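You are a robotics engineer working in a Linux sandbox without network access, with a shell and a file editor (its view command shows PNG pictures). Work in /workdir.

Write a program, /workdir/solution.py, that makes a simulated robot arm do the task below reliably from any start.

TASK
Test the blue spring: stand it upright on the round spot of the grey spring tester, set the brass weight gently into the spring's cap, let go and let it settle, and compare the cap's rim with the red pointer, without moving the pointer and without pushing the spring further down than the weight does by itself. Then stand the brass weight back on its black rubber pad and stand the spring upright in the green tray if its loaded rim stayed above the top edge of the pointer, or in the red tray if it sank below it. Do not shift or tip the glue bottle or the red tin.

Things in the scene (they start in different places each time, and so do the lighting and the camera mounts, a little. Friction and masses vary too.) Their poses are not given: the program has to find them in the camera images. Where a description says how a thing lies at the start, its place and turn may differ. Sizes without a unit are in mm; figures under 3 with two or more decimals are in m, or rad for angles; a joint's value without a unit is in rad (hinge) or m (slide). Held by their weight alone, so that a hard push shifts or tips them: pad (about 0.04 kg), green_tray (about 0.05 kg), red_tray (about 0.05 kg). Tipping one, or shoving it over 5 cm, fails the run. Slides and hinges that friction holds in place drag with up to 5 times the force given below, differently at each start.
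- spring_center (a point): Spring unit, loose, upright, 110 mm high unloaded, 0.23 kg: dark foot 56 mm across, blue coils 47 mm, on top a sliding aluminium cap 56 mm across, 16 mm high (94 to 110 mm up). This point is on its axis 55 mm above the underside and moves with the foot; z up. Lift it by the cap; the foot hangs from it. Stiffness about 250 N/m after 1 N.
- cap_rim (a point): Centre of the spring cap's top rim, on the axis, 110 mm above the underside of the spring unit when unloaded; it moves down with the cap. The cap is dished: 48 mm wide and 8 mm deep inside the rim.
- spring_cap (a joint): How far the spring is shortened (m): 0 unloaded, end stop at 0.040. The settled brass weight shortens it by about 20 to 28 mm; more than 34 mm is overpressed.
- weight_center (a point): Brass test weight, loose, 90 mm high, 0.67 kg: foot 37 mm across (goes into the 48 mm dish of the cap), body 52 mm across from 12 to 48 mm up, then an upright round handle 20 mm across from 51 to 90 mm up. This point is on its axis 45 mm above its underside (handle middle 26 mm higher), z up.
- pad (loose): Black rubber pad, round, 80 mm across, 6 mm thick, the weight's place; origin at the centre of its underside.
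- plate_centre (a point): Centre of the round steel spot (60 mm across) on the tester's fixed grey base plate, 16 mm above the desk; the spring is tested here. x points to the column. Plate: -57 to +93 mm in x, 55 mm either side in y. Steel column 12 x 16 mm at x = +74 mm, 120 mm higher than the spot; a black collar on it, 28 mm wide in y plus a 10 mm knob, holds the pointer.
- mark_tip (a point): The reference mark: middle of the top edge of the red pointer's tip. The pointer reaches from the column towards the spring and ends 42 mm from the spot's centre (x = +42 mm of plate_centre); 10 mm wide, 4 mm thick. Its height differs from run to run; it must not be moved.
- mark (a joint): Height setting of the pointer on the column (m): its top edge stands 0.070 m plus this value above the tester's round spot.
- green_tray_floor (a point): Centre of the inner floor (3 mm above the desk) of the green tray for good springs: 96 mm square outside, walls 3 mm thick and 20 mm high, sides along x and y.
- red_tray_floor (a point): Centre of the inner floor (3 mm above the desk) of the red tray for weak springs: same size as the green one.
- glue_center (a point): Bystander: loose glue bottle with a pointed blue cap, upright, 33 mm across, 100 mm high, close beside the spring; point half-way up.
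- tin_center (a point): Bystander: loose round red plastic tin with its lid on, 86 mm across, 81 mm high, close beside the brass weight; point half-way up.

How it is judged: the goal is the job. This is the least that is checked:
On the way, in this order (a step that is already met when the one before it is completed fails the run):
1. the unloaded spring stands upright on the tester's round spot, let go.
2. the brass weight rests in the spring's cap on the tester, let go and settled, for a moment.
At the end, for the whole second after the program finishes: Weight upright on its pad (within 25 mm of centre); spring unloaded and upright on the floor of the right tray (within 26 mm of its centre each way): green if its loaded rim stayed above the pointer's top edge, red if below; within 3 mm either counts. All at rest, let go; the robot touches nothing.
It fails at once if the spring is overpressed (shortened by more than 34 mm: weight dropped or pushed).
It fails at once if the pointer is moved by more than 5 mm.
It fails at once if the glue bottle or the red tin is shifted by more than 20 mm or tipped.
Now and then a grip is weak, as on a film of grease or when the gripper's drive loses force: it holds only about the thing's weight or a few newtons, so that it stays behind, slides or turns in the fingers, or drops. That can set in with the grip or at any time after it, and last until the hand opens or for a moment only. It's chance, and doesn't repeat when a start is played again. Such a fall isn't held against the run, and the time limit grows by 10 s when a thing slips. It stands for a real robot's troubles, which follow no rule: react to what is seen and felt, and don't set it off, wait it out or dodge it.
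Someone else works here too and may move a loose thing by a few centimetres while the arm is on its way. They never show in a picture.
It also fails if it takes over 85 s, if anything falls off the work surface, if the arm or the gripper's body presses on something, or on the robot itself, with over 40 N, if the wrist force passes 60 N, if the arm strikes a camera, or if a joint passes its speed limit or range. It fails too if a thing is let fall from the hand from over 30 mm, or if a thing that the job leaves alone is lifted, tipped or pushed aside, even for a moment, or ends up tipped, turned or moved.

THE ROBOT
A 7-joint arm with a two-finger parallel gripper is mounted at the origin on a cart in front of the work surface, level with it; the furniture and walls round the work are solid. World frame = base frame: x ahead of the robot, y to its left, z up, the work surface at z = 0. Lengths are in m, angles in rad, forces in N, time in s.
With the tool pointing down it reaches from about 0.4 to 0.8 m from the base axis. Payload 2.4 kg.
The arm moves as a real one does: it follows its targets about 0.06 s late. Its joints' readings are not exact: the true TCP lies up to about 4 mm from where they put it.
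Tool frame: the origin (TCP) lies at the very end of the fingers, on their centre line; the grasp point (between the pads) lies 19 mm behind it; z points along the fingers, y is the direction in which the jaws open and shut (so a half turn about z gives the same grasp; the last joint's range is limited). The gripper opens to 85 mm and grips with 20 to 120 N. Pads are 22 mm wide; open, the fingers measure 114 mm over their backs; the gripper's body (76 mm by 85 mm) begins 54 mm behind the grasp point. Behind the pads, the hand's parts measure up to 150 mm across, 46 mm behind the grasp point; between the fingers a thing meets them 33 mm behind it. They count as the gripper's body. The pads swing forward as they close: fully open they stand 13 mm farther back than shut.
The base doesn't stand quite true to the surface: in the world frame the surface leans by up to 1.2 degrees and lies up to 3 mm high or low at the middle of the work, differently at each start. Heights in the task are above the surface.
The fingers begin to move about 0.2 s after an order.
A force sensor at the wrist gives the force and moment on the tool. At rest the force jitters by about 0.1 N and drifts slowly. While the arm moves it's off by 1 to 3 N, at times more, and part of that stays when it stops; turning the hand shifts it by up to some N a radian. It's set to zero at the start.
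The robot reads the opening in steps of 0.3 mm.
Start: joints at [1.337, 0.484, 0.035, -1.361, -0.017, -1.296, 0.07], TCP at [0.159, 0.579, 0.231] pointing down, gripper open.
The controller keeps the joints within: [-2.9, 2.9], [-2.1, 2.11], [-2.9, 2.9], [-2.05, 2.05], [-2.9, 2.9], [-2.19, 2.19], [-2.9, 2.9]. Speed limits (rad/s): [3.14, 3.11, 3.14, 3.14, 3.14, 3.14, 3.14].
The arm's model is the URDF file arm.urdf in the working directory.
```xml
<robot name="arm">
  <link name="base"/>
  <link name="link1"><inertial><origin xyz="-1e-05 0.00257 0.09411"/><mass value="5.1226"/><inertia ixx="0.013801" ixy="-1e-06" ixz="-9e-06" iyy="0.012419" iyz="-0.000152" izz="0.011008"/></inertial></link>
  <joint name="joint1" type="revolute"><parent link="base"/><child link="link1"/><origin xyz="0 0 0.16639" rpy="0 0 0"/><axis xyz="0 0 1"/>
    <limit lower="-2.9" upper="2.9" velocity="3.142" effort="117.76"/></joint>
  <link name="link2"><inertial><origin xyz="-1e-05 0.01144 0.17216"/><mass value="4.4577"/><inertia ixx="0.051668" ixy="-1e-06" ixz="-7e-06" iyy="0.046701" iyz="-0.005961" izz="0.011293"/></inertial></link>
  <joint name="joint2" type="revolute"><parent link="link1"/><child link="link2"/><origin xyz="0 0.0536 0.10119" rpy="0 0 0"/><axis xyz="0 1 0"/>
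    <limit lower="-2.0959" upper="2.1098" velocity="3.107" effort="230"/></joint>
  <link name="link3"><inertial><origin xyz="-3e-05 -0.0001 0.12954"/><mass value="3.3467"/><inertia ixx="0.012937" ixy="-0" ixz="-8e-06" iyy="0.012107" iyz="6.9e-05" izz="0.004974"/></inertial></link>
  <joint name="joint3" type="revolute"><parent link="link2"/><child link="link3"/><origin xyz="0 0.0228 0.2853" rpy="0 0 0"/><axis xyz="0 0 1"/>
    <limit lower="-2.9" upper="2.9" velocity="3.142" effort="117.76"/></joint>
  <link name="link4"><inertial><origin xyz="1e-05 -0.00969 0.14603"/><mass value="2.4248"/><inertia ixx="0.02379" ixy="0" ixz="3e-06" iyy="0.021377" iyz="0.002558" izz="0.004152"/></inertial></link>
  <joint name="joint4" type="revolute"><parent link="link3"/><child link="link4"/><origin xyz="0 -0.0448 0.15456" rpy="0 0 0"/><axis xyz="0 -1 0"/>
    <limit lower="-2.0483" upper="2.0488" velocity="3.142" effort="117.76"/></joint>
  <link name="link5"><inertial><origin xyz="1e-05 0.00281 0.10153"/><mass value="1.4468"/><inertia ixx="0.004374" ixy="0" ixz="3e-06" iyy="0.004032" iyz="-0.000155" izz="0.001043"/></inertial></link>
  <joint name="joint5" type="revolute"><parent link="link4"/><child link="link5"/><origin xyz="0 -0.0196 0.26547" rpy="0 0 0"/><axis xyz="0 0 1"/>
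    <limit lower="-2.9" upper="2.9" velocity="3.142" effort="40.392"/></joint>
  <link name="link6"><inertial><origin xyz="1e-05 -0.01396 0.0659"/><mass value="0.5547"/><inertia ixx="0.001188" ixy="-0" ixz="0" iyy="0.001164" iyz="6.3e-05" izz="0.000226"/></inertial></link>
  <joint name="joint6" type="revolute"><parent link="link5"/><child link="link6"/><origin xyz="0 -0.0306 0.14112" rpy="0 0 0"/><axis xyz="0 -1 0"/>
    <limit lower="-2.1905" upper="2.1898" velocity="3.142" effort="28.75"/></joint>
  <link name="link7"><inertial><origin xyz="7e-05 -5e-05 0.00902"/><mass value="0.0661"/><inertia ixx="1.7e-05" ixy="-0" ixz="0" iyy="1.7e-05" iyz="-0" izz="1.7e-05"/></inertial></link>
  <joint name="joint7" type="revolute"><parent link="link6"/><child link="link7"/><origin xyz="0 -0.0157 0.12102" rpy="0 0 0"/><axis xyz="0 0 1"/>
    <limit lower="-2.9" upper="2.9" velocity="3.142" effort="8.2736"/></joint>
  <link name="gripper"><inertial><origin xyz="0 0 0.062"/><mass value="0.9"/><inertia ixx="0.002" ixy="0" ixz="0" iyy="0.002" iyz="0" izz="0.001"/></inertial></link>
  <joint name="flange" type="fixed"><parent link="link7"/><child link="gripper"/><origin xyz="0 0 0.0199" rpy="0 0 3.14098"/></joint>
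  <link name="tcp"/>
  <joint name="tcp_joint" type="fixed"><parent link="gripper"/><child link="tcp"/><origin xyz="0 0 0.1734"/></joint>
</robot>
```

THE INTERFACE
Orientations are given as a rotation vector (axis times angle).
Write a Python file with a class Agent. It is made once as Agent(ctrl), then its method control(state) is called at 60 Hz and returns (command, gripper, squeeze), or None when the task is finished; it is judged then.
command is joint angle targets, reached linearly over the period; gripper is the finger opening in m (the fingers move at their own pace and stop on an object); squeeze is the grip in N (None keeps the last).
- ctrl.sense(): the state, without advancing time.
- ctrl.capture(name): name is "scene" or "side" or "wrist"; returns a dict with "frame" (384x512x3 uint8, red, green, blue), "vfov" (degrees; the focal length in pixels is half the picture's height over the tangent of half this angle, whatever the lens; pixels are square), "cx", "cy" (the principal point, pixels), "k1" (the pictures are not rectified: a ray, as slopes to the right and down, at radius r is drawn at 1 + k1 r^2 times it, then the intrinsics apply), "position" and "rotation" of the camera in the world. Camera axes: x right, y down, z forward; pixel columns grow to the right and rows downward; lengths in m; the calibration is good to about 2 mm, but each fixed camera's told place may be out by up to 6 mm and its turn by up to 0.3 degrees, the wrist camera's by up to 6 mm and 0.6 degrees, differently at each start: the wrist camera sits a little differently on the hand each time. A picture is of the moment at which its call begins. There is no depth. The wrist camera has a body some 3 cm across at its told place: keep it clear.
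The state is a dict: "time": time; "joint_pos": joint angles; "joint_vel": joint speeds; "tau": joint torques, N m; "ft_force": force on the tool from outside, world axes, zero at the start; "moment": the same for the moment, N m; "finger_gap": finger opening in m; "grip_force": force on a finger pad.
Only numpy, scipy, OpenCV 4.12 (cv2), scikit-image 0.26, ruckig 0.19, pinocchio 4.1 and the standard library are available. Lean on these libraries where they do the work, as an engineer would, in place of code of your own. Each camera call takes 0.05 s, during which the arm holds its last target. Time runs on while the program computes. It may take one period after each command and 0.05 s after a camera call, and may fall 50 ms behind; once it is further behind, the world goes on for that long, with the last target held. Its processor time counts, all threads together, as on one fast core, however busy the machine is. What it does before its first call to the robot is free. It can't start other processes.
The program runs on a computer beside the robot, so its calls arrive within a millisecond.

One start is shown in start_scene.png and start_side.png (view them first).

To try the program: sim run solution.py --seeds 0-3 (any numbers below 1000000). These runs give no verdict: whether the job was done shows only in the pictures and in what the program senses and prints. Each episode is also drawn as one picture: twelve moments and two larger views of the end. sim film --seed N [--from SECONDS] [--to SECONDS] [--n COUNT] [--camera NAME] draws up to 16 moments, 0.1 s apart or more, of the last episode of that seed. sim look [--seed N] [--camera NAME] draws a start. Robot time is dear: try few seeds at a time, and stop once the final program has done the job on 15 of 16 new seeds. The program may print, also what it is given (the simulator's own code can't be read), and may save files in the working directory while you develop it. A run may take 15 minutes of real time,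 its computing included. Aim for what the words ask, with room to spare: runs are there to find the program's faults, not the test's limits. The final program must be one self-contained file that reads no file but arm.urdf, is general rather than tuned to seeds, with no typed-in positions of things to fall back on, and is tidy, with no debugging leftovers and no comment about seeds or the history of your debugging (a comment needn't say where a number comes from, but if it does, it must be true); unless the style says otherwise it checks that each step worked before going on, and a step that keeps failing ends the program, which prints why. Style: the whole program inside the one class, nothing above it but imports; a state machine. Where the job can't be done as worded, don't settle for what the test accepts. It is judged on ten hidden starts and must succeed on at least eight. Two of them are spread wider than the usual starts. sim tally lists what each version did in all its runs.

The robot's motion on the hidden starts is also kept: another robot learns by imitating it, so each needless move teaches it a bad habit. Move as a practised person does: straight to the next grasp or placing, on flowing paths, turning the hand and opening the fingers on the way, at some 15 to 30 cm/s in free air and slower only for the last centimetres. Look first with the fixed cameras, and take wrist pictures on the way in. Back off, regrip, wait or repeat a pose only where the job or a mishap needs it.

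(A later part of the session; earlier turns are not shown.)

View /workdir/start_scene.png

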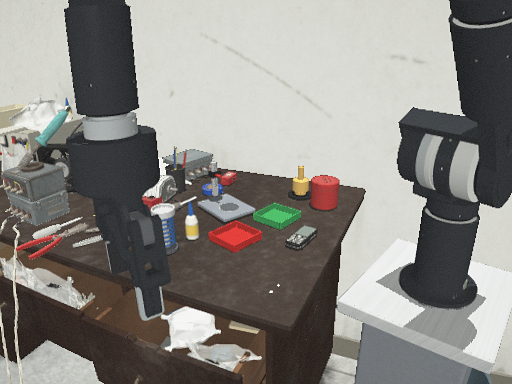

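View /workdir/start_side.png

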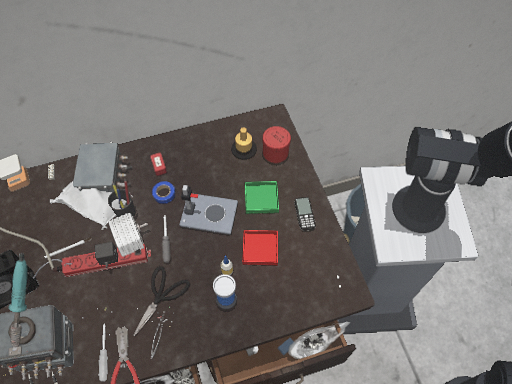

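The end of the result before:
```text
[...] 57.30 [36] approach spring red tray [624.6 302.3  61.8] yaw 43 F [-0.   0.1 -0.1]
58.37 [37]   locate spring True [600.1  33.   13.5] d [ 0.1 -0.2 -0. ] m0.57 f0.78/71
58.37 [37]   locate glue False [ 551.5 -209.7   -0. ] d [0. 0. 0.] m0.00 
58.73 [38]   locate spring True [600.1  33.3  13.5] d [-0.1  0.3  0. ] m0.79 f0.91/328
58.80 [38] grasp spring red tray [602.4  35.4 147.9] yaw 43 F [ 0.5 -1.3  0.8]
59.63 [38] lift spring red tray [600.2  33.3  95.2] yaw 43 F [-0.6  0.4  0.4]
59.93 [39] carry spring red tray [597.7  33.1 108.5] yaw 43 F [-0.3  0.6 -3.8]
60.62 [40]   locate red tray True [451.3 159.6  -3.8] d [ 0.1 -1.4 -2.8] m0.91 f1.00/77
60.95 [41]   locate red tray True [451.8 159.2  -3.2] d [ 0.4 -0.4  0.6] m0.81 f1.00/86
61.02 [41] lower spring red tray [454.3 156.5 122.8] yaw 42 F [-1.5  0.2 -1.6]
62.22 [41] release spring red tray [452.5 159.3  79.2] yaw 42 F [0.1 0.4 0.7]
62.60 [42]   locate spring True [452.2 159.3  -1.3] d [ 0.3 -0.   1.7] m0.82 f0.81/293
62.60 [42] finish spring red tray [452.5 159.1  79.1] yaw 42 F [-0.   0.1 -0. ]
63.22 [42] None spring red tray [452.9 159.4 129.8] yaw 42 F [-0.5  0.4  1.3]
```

```bash
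cd /workdir && sed -n 1,470p solution.py
```

```bash
cd /workdir && sed -n 470,925p solution.py; awk 'length>120{print FILENAME": "FNR": "length}' solution.py; wc -l solution.py; python -m pyflakes solution.py 2>&1 | head
```

```text
from collections import Counter, defaultdict, deque
from itertools import product
from types import SimpleNamespace

import cv2
import numpy as np
import pinocchio as pin
import ruckig
from scipy.stats import siegelslopes


class Agent:
    """Tests the spring with the brass weight and sorts it into a tray.

    A state machine: each state is a generator method `state_<name>` that yields once per control
    period and returns the name of the next state. `plan` picks the next job from where things
    were last seen, so every mishap leads back to it. A thing's place is the centre of its underside.
    """

    DT = 1 / 60
    SPEED, CLIMB, TURN_RATE = .25, .18, 1.2
    CLEARANCE = .015            # height kept above whatever is passed over
    CLUTTER = .022              # height of the trays and other flat things on the desk
    WALL_SETBACK = .015         # the wall stands at least this far behind the desk's edge
    HIGH = .26                  # TCP height at which the hand may swing a thing round
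    TRIES = 5

    DISH_DEPTH, POINTER_X = .008, .042
    # width gripped, finger opening, squeeze, TCP height for the grip, middle of the gripped part,
    # full height, radius when lying, weight in N, speed of setting down
    GRIPS = {"spring": SimpleNamespace(width=.056, opening=.085, squeeze=50, level=.082, middle=.102,
                                       height=.110, radius=.028, load=2.26, creep=.022),
             "weight": SimpleNamespace(width=.020, opening=.050, squeeze=70, level=.056, middle=.075,
                                       height=.090, radius=.026, load=6.57, creep=.014)}
    BODY_GRIP = SimpleNamespace(**dict(vars(GRIPS["weight"]), width=.052, opening=.072, middle=.030))
    # height of the surface that is stood on, and how far from its centre still counts as on it
    SEATS = {"tester": (.016, .006), "spring": (.102, .007), "pad": (.006, .015),
             "red tray": (.003, .018), "green tray": (.003, .018)}
    # upright cylinders to keep clear of: x and z of the top in the thing's frame, radius
    BULK = {"spring": [(0, .025, .028), (0, .065, .028), (0, .110, .028)],
            "weight": [(0, .020, .026), (0, .048, .026), (0, .090, .010)],
            "tin": [(0, .081, .043)],
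            "glue": [(0, .068, .0165), (0, .100, .008)],
            "tester": [(.049, .120, .007), (.074, .136, .021)]}

    def __init__(self, ctrl):
        cv2.setNumThreads(1)
        self.ctrl = ctrl
        self.model = pin.buildModelFromUrdf("arm.urdf")
        self.data = self.model.createData()
        self.tcp_frame = self.model.getFrameId("tcp")
        self.build_shapes()

        self.across = self.axes(acceleration=[.9, .9, 4, 3], jerk=[5, 5, 22, 15])     # x, y, yaw, pitch
        self.upward = self.axes(acceleration=[.9], jerk=[7])                              # z
        self.q = self.sensed = self.pose = None
        self.opening, self.squeeze, self.lead = .085, 50, 0
        self.forces, self.tare = deque(maxlen=4), np.zeros(3)

        self.at, self.turned = {}, defaultdict(lambda: np.eye(3))
        self.surveyed = set()                   # things seen by the side camera only
        self.wall = None
        self.camera_shift = np.zeros(3)
        self.thing = self.grip = self.place = self.seat = None
        self.hang = self.slant = None           # the held thing's place and rotation in the tool frame
        self.hold = None                        # finger gap and pad force when the hold was last seen
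        self.sightings = []                     # rays to the pointer, from the tester's place
        self.tray = None                        # the test's verdict
        self.attempts = Counter()
        self.state, self.running = "survey", self.state_survey()

    def control(self, state):
        self.sensed, self.pose = state, self.forward(state["joint_pos"])
        self.forces.append(np.array(state["ft_force"]))
        if self.q is None:
            self.q = np.array(state["joint_pos"], float)
            x, y, z = self.pose.translation
            self.across.input.current_position = [x, y, self.heading(self.pose.rotation), 0]
            self.upward.input.current_position = [z]
            self.halt()
        while self.state:
            try:
                next(self.running)
                return self.next_joints(), self.opening, self.squeeze
            except StopIteration as end:
                self.state = end.value
                self.running = self.state and getattr(self, "state_" + self.state)()
        return None

    # ------------------------------------------------------------------ states

    def state_survey(self):
        """Find everything with the side camera, and the wrist camera's true place from the finger pads."""
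        side = self.view(self.ctrl.capture("side"))
        for name in ("spring", "weight", "tin", "red tray", "green tray", "tester"):
            score, p, R = self.scan(side, name)[0]
            if score < .45:
                yield from self.wait(.3)
                return "survey" if self.may_try("survey") else self.give_up(f"cannot find the {name}")
            fit = self.fit(side, self.edges[name], p, R, self.freedom(name, R, level=True), (3, 2, 2))
            self.at[name], self.turned[name] = fit.p, self.spin(self.heading(fit.R))
        self.at["glue"] = self.match(side, self.shapes["glue"], self.at["spring"], np.eye(3), .13)[1]
        self.at["pad"] = self.at["weight"].copy()
        self.at["weight"][2] += self.SEATS["pad"][0]
        self.surveyed, self.wall = set(self.at), self.find_wall(side)
        self.calibrate(self.view(self.ctrl.capture("wrist")))
        return "plan"

    def state_plan(self):
        """Pick the next job from what stands where."""
        yield from ()
        loaded = self.stands_on("weight", "spring")
        fallen = [name for name in self.GRIPS if self.is_lying(self.turned[name])]
        if fallen:
            job = ("weight", "pad") if "weight" in fallen else ("spring", self.tray or "tester")
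        elif self.tray is None:
            if not self.stands_on("spring", "tester"):
                job = ("weight", "pad") if loaded else ("spring", "tester")
            elif loaded:
                return "compare"
            else:
                job = ("weight", "spring")
        elif not self.stands_on("weight", "pad"):
            job = ("weight", "pad")
        elif not self.stands_on("spring", self.tray):
            job = ("spring", self.tray)
        else:
            return "finish"
        self.take_up(*job)
        if not self.may_try(job):
            return self.give_up(f"cannot get the {self.thing} onto the {self.place}")
        return "right" if fallen else "approach"

    def state_approach(self):
        """Bring the open hand over the thing, correcting the aim from wrist pictures."""
        name, grip = self.thing, self.grip
        self.opening = max(self.opening, grip.opening)
        if self.is_around(name):
            return "grasp"
        seen = False

        def aim():
            p = self.at[name]
            return p + [0, 0, grip.height + .012], self.best_yaw(p + [0, 0, grip.level], name)

        def look(near):
            nonlocal seen
            view = yield from self.wrist_view()
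            seen = self.locate(view, name)
            if not near:
                self.locate(view, "glue" if name == "spring" else "tin")
            return seen

        yield from self.travel(aim, look, grip.opening)
        return "grasp" if seen else self.lost("is not where it was")

    def state_grasp(self):
        """Go down around the thing and close the fingers on it."""
        name, grip = self.thing, self.grip
        level = self.at[name][2] + grip.level
        if self.is_around(name) and abs(self.height() - level) < .004:
            level = self.height()
        if not (yield from self.take_hold(level, .12, grip.squeeze)):
            return self.lost("was missed")
        self.seat = self.at[name].copy()
        return "lift"

    def state_lift(self):
        """Start upward and see that the thing comes along; if it lags, put it back for a new grip."""
        start, hang = self.pose.translation[2], self.hang[2]
        self.climb(self.height() + .06, self.CLIMB)
        while self.pose.translation[2] < start + .010 and not self.is_slipping():
            yield
        if not self.is_slipping():
            self.check_hold((yield from self.wrist_view()))
        lags = self.hang[2] > hang + .007 and self.attempts[self.thing, self.place] < 3
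        if not (lags or self.is_slipping()):
            return "carry"
        print(f"{self.sensed['time']:.1f} s: the {self.thing} lags in the fingers")
        self.halt()
        yield from self.wait(.4)
        yield from self.recheck_hold()
        if self.has_dropped():
            return self.lost("stayed behind")
        if self.thing == "weight" and self.stands_on("weight", "spring"):
            self.seat = self.at["spring"] + [0, 0, self.SEATS["spring"][0]]
            return "load"
        return "lower"

    def state_carry(self):
        """Take the thing to just above its place."""
        name, place = self.thing, self.place
        seen = place == "tester" and place not in self.surveyed

        def aim():
            self.seat = self.at[place] + [0, 0, self.SEATS[place][0]]
            yaw = self.best_yaw(self.seat + [0, 0, self.hang[2]], name)
            tcp = self.seat - self.hand_rotation(self.seat + [0, 0, self.hang[2]], yaw) @ self.hang
            return tcp + [0, 0, .022], yaw

        def look(near):
            nonlocal seen
            view = yield from self.wrist_view()
            self.check_hold(view)
            seen = self.locate(view, place) or seen
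            if place == "tester" or place == "spring" and not near:
                self.sight_pointer(view)
            return seen

        if not (yield from self.travel(aim, look)):
            return self.lost("dropped")
        if not seen:
            if not self.may_try("see " + place):
                return self.give_up(f"cannot see the {place}")
            x, y, z, yaw, _ = self.here()
            yield from self.travel(lambda: (np.array([x, y - np.copysign(.08, y), z + .04]), yaw))
            self.find(self.view(self.ctrl.capture("side")), place)
            return "carry"
        return "load" if place == "spring" else "lower"

    def state_lower(self):
        """Lower the thing until the surface takes its weight."""
        load = self.grip.load
        touch = self.seat[2] - (self.pose.rotation @ self.hang)[2]
        hanging = deque([-load], maxlen=40)
        while True:
            above = self.pose.translation[2] - touch
            self.descend(touch + .005, self.grip.creep)
            yield
            if self.has_dropped() or above < -.030:
                return self.lost("found no seat")
            push = self.force()[2]
            rise = push - np.median(hanging)
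            hanging.append(push)
            if rise > (min(.7 * load, 2.5) if above < .010 else load + 4):
                self.halt(self.pose.translation[2] - .0004)
                yield from self.wait(.1)
                if self.force()[2] - np.median(hanging) > .6 * load:
                    return "release"

    def state_load(self):
        """Lower the weight into the cap until the spring carries nearly all of it."""
        load = self.GRIPS["weight"].load
        touch = self.seat[2] + self.hang[2]
        hanging = deque([-load], maxlen=20)
        while True:
            pressed = touch - self.pose.translation[2]
            if pressed < -.003:
                hanging.append(self.force()[2])
            carried = min(np.median(hanging) + load, 0) - self.force()[2]
            if self.has_dropped():
                return self.lost("dropped")
            if pressed > .025 or carried < (.7 if pressed > .008 else -3):
                break
            self.descend(touch + .008, .024 if carried > 2.5 else .015)
            yield
        self.halt()
        # Easing the fingers open lets the weight slide the last of the way instead of dropping.
        gap = self.sensed["finger_gap"]
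        for self.opening in np.linspace(gap - .0005, gap + .003, 24):
            yield
        return "release"

    def state_release(self):
        """Open the hand and see where the thing stands."""
        name, grip = self.thing, self.grip
        self.at[name], self.hang = self.pose.act(self.hang), None
        self.opening = grip.opening
        for _ in range(round(1 / self.DT)):
            yield
            if self.sensed["finger_gap"] > grip.width + .020:
                break
        self.tare += self.force()
        if self.is_lying(self.turned[name]):
            R = self.pose.rotation @ self.slant
            self.turned[name] = R if self.is_lying(R) else np.eye(3)
            return "search"
        view = yield from self.wrist_view()
        if not self.locate(view, name):
            return self.lost("is not where it was set down")
        if self.tray is None and self.stands_on(name, "tester"):
            self.sight_pointer(view)
        return "plan"

    def state_compare(self):
        """With the weight let go and settled, measure the rim against the pointer."""
        if not self.may_try("compare"):
            return self.give_up("cannot read the loaded rim")
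        self.take_up("weight", "pad")
        if not self.is_around("weight"):
            p = self.at["weight"]
            yield from self.travel(lambda: (p + [0, 0, .11], self.best_yaw(p + [0, 0, .056], "weight")))
        before = self.at["weight"].copy()
        yield from self.wait(.8)
        view = yield from self.wrist_view()
        if not self.locate(view, "weight"):
            return self.lost("is not in the cap")
        self.sight_pointer(view)
        tip, doubt = self.pointer_tip()
        pointer = tip[2] - self.SEATS["tester"][0]
        rim = self.at["weight"][2] + self.DISH_DEPTH - self.at["spring"][2]     # the weight stands on the dish's floor
        sag = self.GRIPS["spring"].height - rim
        if np.linalg.norm(self.at["weight"] - before) > .002:
            return "compare"
        if not .016 < sag < .033:
            print("the weight is not seated in the cap")
            self.place = "spring"
            return "approach"
        if doubt > max(.001, abs(rim - pointer) / 4):
            return "sight"
        self.tray = "green tray" if rim > pointer else "red tray"
        print(f"spring shortened by {sag * 1e3:.1f} mm, rim {(rim - pointer) * 1e3:+.1f} mm from the pointer: {self.tray}")
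        return "plan"

    def state_sight(self):
        """Look at the pointer from two sides, when the pictures taken in passing were not enough."""
        R = self.turned["tester"]
        for side in (1, -1):
            goal = self.at["tester"] + R @ [-.03, .07 * side, .21], self.heading(R)
            yield from self.travel(lambda: goal)
            self.sight_pointer((yield from self.wrist_view()))
        return "compare"

    def state_search(self):
        """Let go, rise, and look for spring and weight, upright or fallen, with wrist and side cameras."""
        self.halt()
        self.hang, self.opening = None, self.grip.opening
        yield from self.wait(.45)
        x, y, yaw, pitch = self.across.input.current_position
        lookout = self.HIGH if abs(pitch) > .01 else .22
        yield from self.move([x, y, lookout, yaw, pitch])
        missing = ["spring", "weight"]
        for back, inward in ((0, 0), (.08, .04), (.08, .15)):
            yield from self.move([x - back, y - inward * np.sign(y), lookout, yaw, 0])
            yield from self.wait(.2)
            wrist = yield from self.wrist_view()
            if self.finds_loaded(wrist):
                return "plan"
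            side = self.view(self.ctrl.capture("side"))
            missing = [name for name in missing
                       if not (self.find(wrist, name) or self.locate(wrist, name) or self.find(side, name))]
            if not missing:
                for name in ("spring", "weight", "pad", "tin"):
                    self.locate(wrist, name)
                return "plan"
        return self.give_up(f"cannot find the {missing[0]}")

    def state_right(self):
        """Pick a fallen thing up with the hand aslant and turn it upright on the way to its place."""
        name, grip = self.thing, self.grip
        self.opening = grip.opening
        above = self.at[name] + self.turned[name][:, 2] * grip.height / 2 + [0, 0, .17]
        yield from self.travel(lambda: (above, self.best_yaw(above, name)))
        yield from self.wait(.3)
        if not self.locate((yield from self.wrist_view()), name):
            return self.lost("is not where it fell")
        self.seat = self.at[self.place] + [0, 0, self.SEATS[self.place][0]]
        route = self.righting_route(self.at[name], self.turned[name][:, 2])
        if route is None and name == "weight":
            route = self.laying_route()
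        if route is None:
            return self.give_up(f"the fallen {name} lies where the hand cannot right it")
        (pick, put), self.opening = route, self.grip.opening
        for waypoint in self.swing(self.here(), pick) + [pick + [0, 0, .045, 0, 0]]:
            yield from self.move(waypoint)
        if not (yield from self.take_hold(pick[2], .04, 120)):
            return self.lost("was missed")
        put[:3] = self.seat - self.hand_rotation(put[:3], *put[3:]) @ self.hang
        for waypoint in self.swing(pick, put) + [put + [0, 0, .03, 0, 0]]:
            yield from self.move(waypoint)
            if self.has_dropped():
                return self.lost("dropped")
        return "lower"

    def state_finish(self):
        """Draw the open hand up, clear of the spring."""
        self.climb(max(self.height(), self.at["spring"][2] + self.GRIPS["spring"].height + .02), self.CLIMB)
        while self.time_left(self.upward) > self.DT:
            yield
        return None

    def take_hold(self, level, speed, squeeze):
        """Go down to `level` and close the fingers; False if blocked or closed on the wrong width."""
        grip = self.grip
        self.climb(level, speed)
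        self.squeeze = squeeze
        while (seconds := self.time_left(self.upward)) > self.DT:
            if np.linalg.norm(self.force()) > 8:
                self.halt(self.pose.translation[2] + .002)
                if self.height() > level + .010:
                    return False
                break
            if seconds < .22:
                self.opening = grip.width - .012
            yield
        self.opening = grip.width - .012
        for _ in range(round(1.2 / self.DT)):
            yield
            if self.sensed["grip_force"] > 10 or self.sensed["finger_gap"] < grip.width - .008:
                break
        yield from self.wait(.05)
        self.hang = self.pose.actInv(self.at[self.thing]) * [1, 0, 1]
        self.slant = self.pose.rotation.T @ self.turned[self.thing]
        self.hold = self.sensed["finger_gap"], self.sensed["grip_force"]
        return abs(self.sensed["finger_gap"] - grip.width) < .004

    def recheck_hold(self):
        """After a slip, see where the thing hangs now; if that is unclear, take it to be at the fingertips."""
        if not self.check_hold((yield from self.wrist_view())):
            self.hang[2] = self.grip.height - .010
        self.hold = self.sensed["finger_gap"], self.sensed["grip_force"]

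    def take_up(self, thing, place):
        self.thing, self.grip, self.place = thing, self.GRIPS[thing], place

    def may_try(self, step):
        self.attempts[step] += 1
        return self.attempts[step] <= self.TRIES

    def lost(self, how):
        print(f"{self.sensed['time']:.1f} s: the {self.thing} {how}")
        return "search"

    def give_up(self, why):
        print("giving up:", why)

    # ------------------------------------------------------------------ what is known

    def stands_on(self, name, place):
        height, slack = self.SEATS[place]
        offset = self.at[name] - self.at[place] - [0, 0, height]
        lowest = -.040 if place == "spring" else -.010
        return np.linalg.norm(offset[:2]) < slack and lowest < offset[2] < .010

    @staticmethod
    def is_lying(R):
        return R[2, 2] < .7

    def is_around(self, name):
        offset = self.pose.translation - self.at[name]
        return np.linalg.norm(offset[:2]) < .004 and offset[2] < self.GRIPS[name].height

    def force(self):
        return np.mean(self.forces, 0) - self.tare

    def has_dropped(self):
        return self.hang is not None and self.sensed["finger_gap"] < self.grip.width - .006

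    def is_slipping(self):
        """The pads tilt in as a thing slides towards their tips, and a failing drive shows in their force."""
        gap, force = self.hold
        return abs(self.sensed["finger_gap"] - gap) > .0007 or self.sensed["grip_force"] < .75 * force

    def pointer_tip(self):
        """The pointer's tip from the tester's place, triangulated, and the uncertainty of its height."""
        tip = guess = self.turned["tester"] @ [self.POINTER_X, 0, .1]
        prior, trust = np.diag(1 / np.square([.005, .005, .03])), np.ones(len(self.sightings))
        origins, rays = np.reshape(self.sightings, (-1, 2, 3)).transpose(1, 0, 2)
        across = (np.eye(3) - rays[:, :, None] * rays[:, None]) / .0004
        for _ in range(4):
            spread = np.linalg.inv(prior + np.einsum("n,nij,njk->ik", trust, across, across))
            tip = spread @ (prior @ guess + np.einsum("n,nij,njk,nk->i", trust, across, across, origins))
            trust = 1 / (1 + np.sum(np.einsum("nij,nj->ni", across, origins - tip) ** 2, 1) / 4)
        return tip, np.sqrt(spread[2, 2])

    # ------------------------------------------------------------------ paths

    def travel(self, aim, look=None, opening=None):
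        """Flow to the (point, yaw) that `aim` gives, over whatever is in the way; False if the load drops.
```

```text

        `look` runs on the way in and again just short of the goal. The fingers go to `opening` on the way.
        """
        start, (goal, yaw) = self.position(), aim()
        looked_far, final_looks = False, 3
        while not self.has_dropped():
            remaining = np.linalg.norm(goal[:2] - self.position()[:2])
            seconds, level = self.steer(start, goal, yaw)
            if opening and (remaining < .02 or np.linalg.norm(self.position()[:2] - start[:2]) > .02):
                self.opening = opening
            if self.hang is not None and self.is_slipping():
                self.squeeze = 120
                yield from self.recheck_hold()
                goal, yaw = aim()
            elif look and not looked_far and .03 < remaining < .085 and any(self.across.input.current_velocity):
                looked_far = True
                yield from look(False)
                goal, yaw = aim()
            elif seconds < .2 and abs(self.height() - level) < .015:
                if not look or not final_looks:
                    return True
                final_looks -= 1
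                old = goal
                seen = yield from look(True)
                goal, yaw = aim()
                if not seen:
                    yield from self.wait(.2)
                elif np.linalg.norm(goal[:2] - old[:2]) < .004:
                    final_looks = 0
            else:
                yield
        self.halt()
        return False

    def steer(self, start, goal, yaw):
        """Set this period's targets; the sideways move waits until the climb will clear its path in time.

        Returns the time that the sideways move still takes, and the height aimed at.
        """
        here = self.position()
        self.head_for([goal[0], goal[1], yaw, 0])
        seconds = self.time_left(self.across)
        times = np.linspace(0, seconds, 40)
        path = np.array([self.across.path.at_time(t)[0] for t in times])
        under_way = np.linalg.norm(self.across.input.current_velocity[:2]) > .02
        for share in (1, .4) if under_way else (1,):        # a late change of aim may use up some of the margin
            floor = self.floor(path, start, goal, share)
            top = max(floor.max(), goal[2])
            self.climb(top, self.CLIMB, seconds if top < here[2] - .003 else None)
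            self.time_left(self.upward)
            heights = np.array([self.upward.path.at_time(t)[0][0] for t in times])
            if np.all((heights > floor - self.CLEARANCE / 2)[1:]):
                return seconds, top
        self.across.input.control_interface = ruckig.ControlInterface.Velocity
        return np.inf, top

    def floor(self, path, start, goal, share):
        """Lowest safe TCP height at each (x, y, yaw) of a path; the margins narrow towards its ends."""
        from_start, to_goal = (np.linalg.norm(path[:, :2] - end[:2], axis=1) for end in (start, goal))
        margin = share * np.minimum(.004 + .3 * np.minimum(from_start, to_goal), .02)
        held = self.thing if self.hang is not None else None
        spheres = self.hand_spheres(max(self.opening, self.sensed["finger_gap"]))
        if held:
            spheres = np.vstack([spheres, (0, 0, self.hang[2] - .028, .028)])
        gaps, heights, _ = self.gaps(path, spheres, held)
        floor = np.where(gaps < margin[:, None, None], heights, 0).max((1, 2))
        desk = self.at["tester"][2] + self.CLUTTER + (self.hang[2] if held else 0)
        return np.maximum(floor, np.where(from_start > .002, desk, 0)) + self.CLEARANCE

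    @staticmethod
    def hand_spheres(opening):
        """The hand as spheres (x, y, z, radius) in the tool frame: fingers, knuckles, body, camera."""
        finger, knuckle = opening / 2 + .006, .040 + .2 * opening
        return np.array([(0, finger, -.014, .014), (0, -finger, -.014, .014), (0, knuckle, -.060, .020),
                         (0, -knuckle, -.060, .020), (0, 0, -.113, .043), (.084, .024, -.142, .022)])

    def obstacles(self, ignored):
        """Rows of (x, y, top, radius)."""
        return np.array([[*(self.at[name] + self.turned[name] @ [x, 0, z] + [0, 0, r * (1 - self.turned[name][2, 2])]), r]
                         for name, bulk in self.BULK.items() if name != ignored for x, z, r in bulk])

    def gaps(self, poses, spheres, ignored):
        """For upright hand poses (x, y, yaw): each sphere's sideways gap to each obstacle, the TCP height
        below which the pair can meet, and each sphere's gap to the wall."""
        x, y, z, radius = spheres.T
        c, s = np.cos(poses[:, 2:3]), np.sin(poses[:, 2:3])
        centres = poses[:, None, :2] + np.stack([c * x + s * y, s * x - c * y], -1)
        things = self.obstacles(ignored)
        gaps = np.linalg.norm(centres[:, :, None] - things[:, :2], axis=-1) - radius[:, None] - things[:, 3]
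        normal, distance = self.wall
        return gaps, things[:, 2] + (z + radius)[:, None], distance - centres @ normal - radius

    def best_yaw(self, tcp, name):
        """The yaw at which the open hand has room at `tcp` for little turning, now and later at the tester."""
        now = self.across.input.current_position[2]
        yaws = np.arctan2(tcp[1], tcp[0]) + np.linspace(-2.5, 2.5, 101)
        poses = np.c_[np.tile(tcp[:2], (len(yaws), 1)), yaws]
        gaps, heights, wall = self.gaps(poses, self.hand_spheres(self.GRIPS[name].opening), name)
        room = np.where(heights > tcp[2] - .005, gaps, 1).min((1, 2))
        cost = np.maximum(.025 - room, 0) ** 2 * 2e4 + np.maximum(.035 - wall.min(1), 0) ** 2 * 2e4
        if np.linalg.norm(tcp[:2] - self.position()[:2]) < .1:      # the turning itself must clear the wall
            passed = (yaws - now) * (yaws - yaws[:, None]) <= 0
            cost += 100 * (passed & (wall.min(1) < 0)).sum(1)
        cost += abs(yaws - now) + .5 * (yaws - self.heading(self.turned["tester"])) ** 2
        return yaws[np.argmin(cost)]

    def swing(self, start, end):
        """Waypoints from above `start` to above `end`, doing the turning high up and away from the wall."""
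        normal, distance = self.wall
        path = [np.r_[w[:2], self.HIGH, w[3:]] for w in (start, end)]
        aside = [w - np.r_[normal, 0, 0, 0] * max(w[:2] @ normal + .18 - distance, 0) for w in path]
        return [path[0], *aside, path[1]]

    def righting_route(self, place, axis):
        """Waypoints (x, y, z, yaw, pitch) to pick up the thing lying so and to stand it on its seat, or None."""
        grip = self.GRIPS[self.thing]
        held_at = place + axis * grip.middle
        for slant, sense in product(np.radians([45, 30, 55, 15, 0]), (1, -1)):
            pick = self.waypoint(held_at, self.yaw_along(-sense * axis, held_at), sense * slant)
            pitch = sense * (slant + np.arcsin(axis[2]) - np.pi / 2)
            puts = [self.waypoint(self.seat + [0, 0, grip.middle], yaw, pitch)
                    for yaw in np.arctan2(self.seat[1], self.seat[0]) + np.linspace(-2.6, 2.6, 14)]
            puts.sort(key=lambda put: .002 * abs(put[3] - pick[3]) - min(self.room(put, grip), .015))
            if route := self.first_route(pick, puts, grip):
                return route
        return None

    def laying_route(self):
        """Waypoints to take the fallen weight by its body and lay it, turned in place or on its seat, so that
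        it can be righted; or None."""
        grip, axis = self.BODY_GRIP, self.turned["weight"][:, 2]
        body = self.at["weight"] + axis * grip.middle

        def awkwardness(option):
            bed, turn = option
            laid = self.spin(turn) @ axis
            handle = self.waypoint(bed + laid * .045, self.yaw_along(-laid, bed), np.pi / 4)
            return .003 * abs(turn) - min(self.room(handle, self.grip), .02)

        options = product((body, self.seat + [0, 0, grip.radius]), np.linspace(-3, 3, 13))
        for (bed, turn), sense in product(sorted(options, key=awkwardness), (1, -1)):
            pick, laid = self.waypoint(body, self.yaw_along(sense * axis, body), 0), self.spin(turn) @ axis
            route = self.first_route(pick, [self.waypoint(bed, pick[3] + turn, 0)], grip)
            if route and self.righting_route(bed - laid * grip.middle, laid):
                self.grip, self.seat = grip, bed - laid * grip.middle
                return route
        return None

    def first_route(self, pick, puts, grip):
        """The pick and the first of the puts that the arm can go through from here, or None."""
        puts = [put for put in puts if min(self.room(pick, grip), self.room(put, grip)) > .003]
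        here = self.here()
        q = self.follow(self.q, [here, *self.swing(here, pick), pick], grip) if puts else None
        for put in puts if q is not None else ():
            over = self.swing(pick, put)
            if self.follow(q, [pick, *over, put, over[-1], over[-1] * [1, 1, 1, 1, 0]], grip) is not None:
                return pick, put
        return None

    def waypoint(self, held_at, yaw, pitch):
        return np.r_[held_at + self.tool_rotation(yaw, pitch)[:, 2] * .013, yaw, pitch]

    @staticmethod
    def yaw_along(direction, p):
        """The direction's yaw, within half a turn of the arm's bearing at p."""
        bearing = np.arctan2(p[1], p[0])
        return bearing + (np.arctan2(direction[1], direction[0]) - bearing + np.pi) % (2 * np.pi) - np.pi

    def room(self, waypoint, grip):
        """Least gap from the slanted hand and wrist, on their way down to a waypoint, to anything else."""
        spheres = np.vstack([self.hand_spheres(grip.opening),
                             (0, 0, -.170, .042), (0, 0, -.240, .042), (0, 0, -.314, .065)])
        centres, radius = waypoint[:3] + spheres[:, :3] @ self.tool_rotation(*waypoint[3:]).T, spheres[:, 3]
        trays = [[*self.at[name] + [0, 0, .020], .055] for name in ("red tray", "green tray") if name != self.place]
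        things = np.vstack([self.obstacles(self.thing), trays])
        beside = np.linalg.norm(centres[:, None, :2] - things[:, :2], axis=-1) - things[:, 3]
        above = centres[:, 2:] - things[:, 2]
        normal, distance = self.wall
        return min((np.hypot(np.maximum(beside, 0), np.maximum(above, 0)) - radius[:, None]).min(),
                   (distance - centres[:, :2] @ normal - radius).min(),
                   (centres[:, 2] - radius - self.at["tester"][2] - .012)[2:].min())

    def follow(self, q, waypoints, grip):
        """The joints at the last waypoint, if the way has room and is smooth and well inside the joint limits."""
        limit = self.model.upperPositionLimit - .05
        for a, b in zip(waypoints, waypoints[1:]):
            for w in np.linspace(a, b, int(np.linalg.norm((b - a) * [1, 1, 1, .2, .2]) / .02) + 2)[1:]:
                previous, q = q, self.inverse(q, w[:3], self.tool_rotation(*w[3:]))
                if abs(q - previous).max() > .2 or np.any(abs(q) > limit) or abs(q[3]) < .4 or self.room(w, grip) < 0:
                    return None
        return q

    # ------------------------------------------------------------------ motion

    def axes(self, acceleration, jerk):
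        n = len(jerk)
        limits = ruckig.InputParameter(n)
        limits.max_velocity, limits.max_acceleration, limits.max_jerk = [self.SPEED] * n, acceleration, jerk
        return SimpleNamespace(solver=ruckig.Ruckig(n, self.DT), input=limits, path=ruckig.Trajectory(n))

    @staticmethod
    def time_left(axes):
        try:
            axes.input.synchronization = ruckig.Synchronization.Phase
            axes.solver.calculate(axes.input, axes.path)
        except ruckig.RuckigError:      # stretching a tiny remainder to a common duration can fail numerically
            axes.input.synchronization, axes.input.minimum_duration = ruckig.Synchronization.No, None
            axes.solver.calculate(axes.input, axes.path)
        return axes.path.duration

    def height(self):
        return self.upward.input.current_position[0]

    def position(self):
        return np.array([*self.across.input.current_position[:2], self.height()])

    def here(self):
        return np.r_[self.position(), self.across.input.current_position[2:]]

    def head_for(self, target):
        line = self.across.input
        step = abs(np.subtract(target, line.current_position)[:2])
        speed = self.SPEED * max(step.max() / (np.linalg.norm(step) + 1e-9), .71)
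        line.control_interface = ruckig.ControlInterface.Position
        line.target_position, line.max_velocity = target, [speed, speed, self.TURN_RATE, self.TURN_RATE]

    def move(self, waypoint):
        """Straight to (x, y, z, yaw, pitch), with no regard to obstacles."""
        x, y, z, yaw, pitch = waypoint
        self.head_for([x, y, yaw, pitch])
        self.climb(z, self.CLIMB)
        while max(self.time_left(self.across), self.time_left(self.upward)) > .1:
            yield

    def climb(self, z, speed, seconds=None, end_speed=0):
        line = self.upward.input
        line.control_interface, line.minimum_duration = ruckig.ControlInterface.Position, seconds
        line.target_position, line.target_velocity, line.max_velocity = [z], [end_speed], [speed]

    def descend(self, z, creep):
        """Go down briskly to z, and on from there at a creep."""
        self.climb(z, max(.07, abs(self.upward.input.current_velocity[0])), end_speed=-creep)
        if self.height() < z + .002:
            self.upward.input.control_interface = ruckig.ControlInterface.Velocity

    def halt(self, z=None):
        """Brake to rest; given a height, stop a creeping descent there at once."""
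        for axes in (self.across, self.upward):
            axes.input.control_interface, axes.input.minimum_duration = ruckig.ControlInterface.Velocity, None
            axes.input.target_velocity = [0] * axes.input.degrees_of_freedom
        if z is not None:
            line = self.upward.input
            line.current_position, line.current_velocity, line.current_acceleration = [z], [0], [0]

    def wait(self, seconds):
        for _ in range(round(seconds / self.DT)):
            yield

    def forward(self, q):
        pin.framesForwardKinematics(self.model, self.data, np.asarray(q, float))
        return self.data.oMf[self.tcp_frame].copy()

    @staticmethod
    def spin(yaw):
        return pin.rpy.rpyToMatrix(0, 0, yaw)

    @staticmethod
    def heading(R):
        return np.arctan2(R[1, 0], R[0, 0])

    @staticmethod
    def tool_rotation(yaw, pitch):
        return pin.rpy.rpyToMatrix(np.pi, -pitch, yaw)

    def hand_rotation(self, tcp, yaw, pitch=0):
        """The tool's rotation, leaning only as far as keeps the elbow off its limits."""
        shoulder, tool, folded, stretched = .2676, .3143, .455, .832
        R = self.tool_rotation(yaw, pitch)
        x, y, z = tcp - tool * R[:, 2]
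        radius = np.hypot(x, y)
        near, far = (np.sqrt(max(reach ** 2 - (z - shoulder) ** 2, 0)) for reach in (folded, stretched))
        outward = .004 * (np.logaddexp(0, (near - radius) / .004) - np.logaddexp(0, (radius - far) / .004))
        return pin.exp3(np.array([-y, x, 0]) / radius * outward / tool) @ R

    def next_joints(self):
        for axes in (self.across, self.upward):
            self.time_left(axes)
            line = axes.input
            line.current_position, line.current_velocity, line.current_acceleration = \
                axes.path.at_time((1 + self.lead) * self.DT)
        self.lead = 0
        tcp = self.position()
        q = self.inverse(self.q, tcp, self.hand_rotation(tcp, *self.across.input.current_position[2:]))
        self.q = np.clip(q, self.model.lowerPositionLimit + .01, self.model.upperPositionLimit - .01)
        return self.q

    def inverse(self, q, tcp, R):
        for _ in range(2):
            pose = self.forward(q)
            error = np.r_[tcp - pose.translation, pin.log3(R @ pose.rotation.T)]
            J = pin.computeFrameJacobian(self.model, self.data, q, self.tcp_frame, pin.LOCAL_WORLD_ALIGNED)
            elbow_up = -.01 * q * (np.arange(7) == 2)
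            q = q + elbow_up + J.T @ np.linalg.solve(J @ J.T + 1e-5 * np.eye(6), error - J @ elbow_up)
        return q

    # ------------------------------------------------------------------ looking at things

    def wrist_view(self):
        """A wrist picture with the hand blanked out. The path runs ahead around the call, which holds the arm."""
        self.lead = 1
        yield
        view = self.view(self.ctrl.capture("wrist"))
        self.lead = 2
        view.p = view.p - self.pose.rotation @ self.camera_shift
        half = self.sensed["finger_gap"] / 2
        tip = .013 * (half / .0425) ** 2.5
        parts = [self.cylinder(.036, -.102, -.120)]
        for s in (-1, 1):
            parts.append(self.box((-.013, .013), (s * (half - .001), s * (half + .016)), (-tip, -tip - .045)))
            parts.append(np.vstack([self.box((-.016, .016), (s * (half + .002), s * (half + .032)), (-tip - .042,)),
                                    self.box((-.018, .018), (s * .014, s * .075), (-.090,))]))
        for points in parts:
            self.blank(view, points @ self.pose.rotation.T + self.pose.translation)
        return view

    def calibrate(self, view):
        """Measure how far the open pads seem to lie from where they are: the wrist camera's mounting error."""
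        half, R, p = self.sensed["finger_gap"] / 2, self.pose.rotation, self.pose.translation
        face = ((.011, (-.0515, -.0205)), (.0095, (-.0165,)), (.006, (-.0143,)))
        pads = [(np.vstack([self.box((-w, w), (s * half, s * (half + .0012)), z) for w, z in face]), "black")
                for s in (-1, 1)]
        fit = self.fit(view, pads, self.match(view, pads[:1], p, R, .012)[1], R, [.005] * 6, (6, 4, 2, 2))
        if fit.support > .5:
            self.camera_shift = R.T @ (fit.p - p)

    def freedom(self, name, R, level=False):
        """How far a fit may shift and turn a thing."""
        if self.is_lying(R):
            return [.005, .005, .001, .02, .02, .15]
        tilt = .012 if name == "weight" and not level else 1e-4
        return [.005, .005, 1e-5 if level else .004, tilt, tilt, .1 if name.endswith(("tester", "tray")) else 1e-4]

    def locate(self, view, name):
        """Update a thing's place from a wrist picture; False if it is not clearly seen."""
        fixed = name in ("tester", "glue", "tin")
        p, R = self.at[name], self.turned[name]
        score, found = self.match(view, self.shapes[name], p, R, .025 if fixed else .06)
        if score < .45:
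            return False
        if np.linalg.norm(found - p) > .015:
            found = self.match(view, self.shapes[name], found, R, .01)[1]
        if name in ("glue", "tin"):
            self.note(name, found, R)
            return True
        # The spring's height on the tester is measured once, from close by.
        level = name == "spring" and self.stands_on(name, "tester") and not self.is_around(name)
        level = level and np.linalg.norm(found - p) < .008
        ray = (view.p - found) / (view.p - found)[2]
        starts = [found + ray * rise for rise in ((0,) if level else (0, .007, -.007))]
        fit = self.best_fit(view, name, [p] + starts if np.linalg.norm(found - p) < .015 else starts + [p], R, level)
        if not self.is_sound(name, fit, score):
            return False
        self.note(name, fit.p, fit.R)
        return True

    def is_sound(self, name, fit, score):
        """Whether colours and edges agree well enough with a fit."""
        lying = self.is_lying(fit.R)
        least_support = .65 if name == "weight" else .35 if lying else .5
        return fit.count >= 30 and fit.support >= least_support and fit.support + score >= (.95 if lying else 1.25)

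    def note(self, name, p, R):
        """Record a place. The fixed tester shows the side camera's error, which the surveyed things share."""
        if name == "tester" and name in self.surveyed:
            error, (normal, distance) = p - self.at[name], self.wall
            self.at.update({other: self.at[other] + error for other in self.surveyed})
            self.wall = normal, distance + normal @ error[:2]
        self.surveyed.discard(name)
        self.at[name], self.turned[name] = p, R if self.is_lying(R) else self.spin(self.heading(R))

    def finds_loaded(self, view):
        """Whether the weight is seen in the cap, where it hides the spring."""
        known = self.at["weight"], self.turned["weight"]
        self.at["weight"], self.turned["weight"] = self.at["spring"] + [0, 0, .078], np.eye(3)
        if self.locate(view, "weight") and self.stands_on("weight", "spring"):
            return True
        self.at["weight"], self.turned["weight"] = known
        return False

    def find(self, view, name):
        """Look for a thing anywhere in the picture; spring and weight may have fallen over."""
        hits = self.scan(view, name, fallen=name in self.GRIPS)
        hits = [self.match(view, self.shapes[name], p, R, .015) + (R,) for _, p, R in hits[:4]]
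        fit, score = max(((self.best_fit(view, name, [p], R), score) for score, p, R in hits),
                         key=lambda pair: pair[0].support + pair[1])
        if not self.is_sound(name, fit, score):
            return False
        known = self.on_plane(view, self.project(view, self.at[name]), fit.p[2])
        if np.linalg.norm(fit.p - known) > .025 or fit.R[:, 2] @ self.turned[name][:, 2] < .95:
            self.note(name, fit.p, fit.R)       # else it has not moved, and the place seen from close by is better
        return True

    def best_fit(self, view, name, starts, R, level=False):
        """Fit from each starting place in turn, until nearly the whole outline finds its edge."""
        fits = []
        for p in starts:
            parts = (self.shapes if self.is_lying(R) else self.edges)[name]
            fits.append(self.fit(view, parts, p, R, self.freedom(name, R, level)))
            if fits[-1].support > .78:
                break
        return max(fits, key=lambda fit: fit.support)

    def check_hold(self, view):
        """Measure where the held thing hangs and blank it out; False if it is not seen in the hand."""
        name, R = self.thing, self.pose.rotation @ np.diag([1., -1, -1])
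        starts = [self.pose.act(self.hang + [0, 0, slid]) for slid in (0, -.004, .005, .010, .016, .022, .028)]
        fit = self.best_fit(view, name, starts, R)
        held = fit.support > .6
        if held:
            self.hang = self.pose.actInv(fit.p)
        for points in self.bodies[name]:
            self.blank(view, points @ R.T + self.pose.act(self.hang))
        return held

    def sight_pointer(self, view):
        """Note the ray to the pointer relative to the plate in the same picture, so that camera errors cancel."""
        place, R, parts = self.at["tester"], self.turned["tester"], self.shapes["pointer"]
        tip, doubt = self.pointer_tip()
        score, p = self.match(view, parts, place + tip, R, .010 if doubt < .003 else .025)
        self.blank(view, self.box((.015, .040), (-.012, .012), (-.006, .002)) @ R.T + p)
        pointer = self.fit(view, parts, p, R, [.005, .005, .02, 1e-4, 1e-4, 1e-4], (3, 2, 2))
        self.blank(view, self.box((.060, .090), (-.024, .016), (.016, .136)) @ R.T + place)
        if self.stands_on("spring", "tester"):
            self.blank(view, self.cylinder(.031, 0, .115) + self.at["spring"])
        plate = self.fit(view, self.edges["tester"], place, R, self.freedom("tester", R), (4, 2, 2))
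        if score > .45 and pointer.support > .75 and pointer.count >= 18 and plate.support > .6 and plate.count >= 50:
            self.sightings.append((view.p - plate.p, (pointer.p - view.p) / np.linalg.norm(pointer.p - view.p)))

    def scan(self, view, name, fallen=False):
        """Search the arm's whole reach for a round cue of the thing, then try its poses at the best places.

        Returns (score, place, rotation) triples, best first.
        """
        cue = self.cues[name] if fallen or name == "tester" else self.shapes[name]
        yaws = range(-180, 180, 10) if name == "tester" else range(-45, 45, 15) if name.endswith("tray") else [0]
        poses = [(np.zeros(3), self.spin(np.radians(yaw))) for yaw in yaws]
        if fallen:
            grip = self.GRIPS[name]
            for R in (pin.rpy.rpyToMatrix(0, np.pi / 2, np.radians(yaw)) for yaw in range(-180, 180, 15)):
                poses.append(([0, 0, grip.radius] - .4 * grip.height * R[:, 2], R))
        desk = self.at["tester"][2] if "tester" in self.at else 0
        anchors = [np.array([r * np.cos(a), r * np.sin(a), desk]) for r in (.43, .59, .75) for a in np.linspace(-.8, .8, 7)]
        hits = sorted((self.match(view, cue, p, np.eye(3), .1) for p in anchors), key=lambda hit: -hit[0])
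        places = []
        for score, p in hits:
            if len(places) < 3 and score >= .6 * hits[0][0] and all(np.linalg.norm(p - q) > .06 for q in places):
solution.py: 312: 123
solution.py: 548: 122
solution.py: 921: 124
solution.py: 1051: 126
solution.py: 1117: 125
1125 solution.py
```

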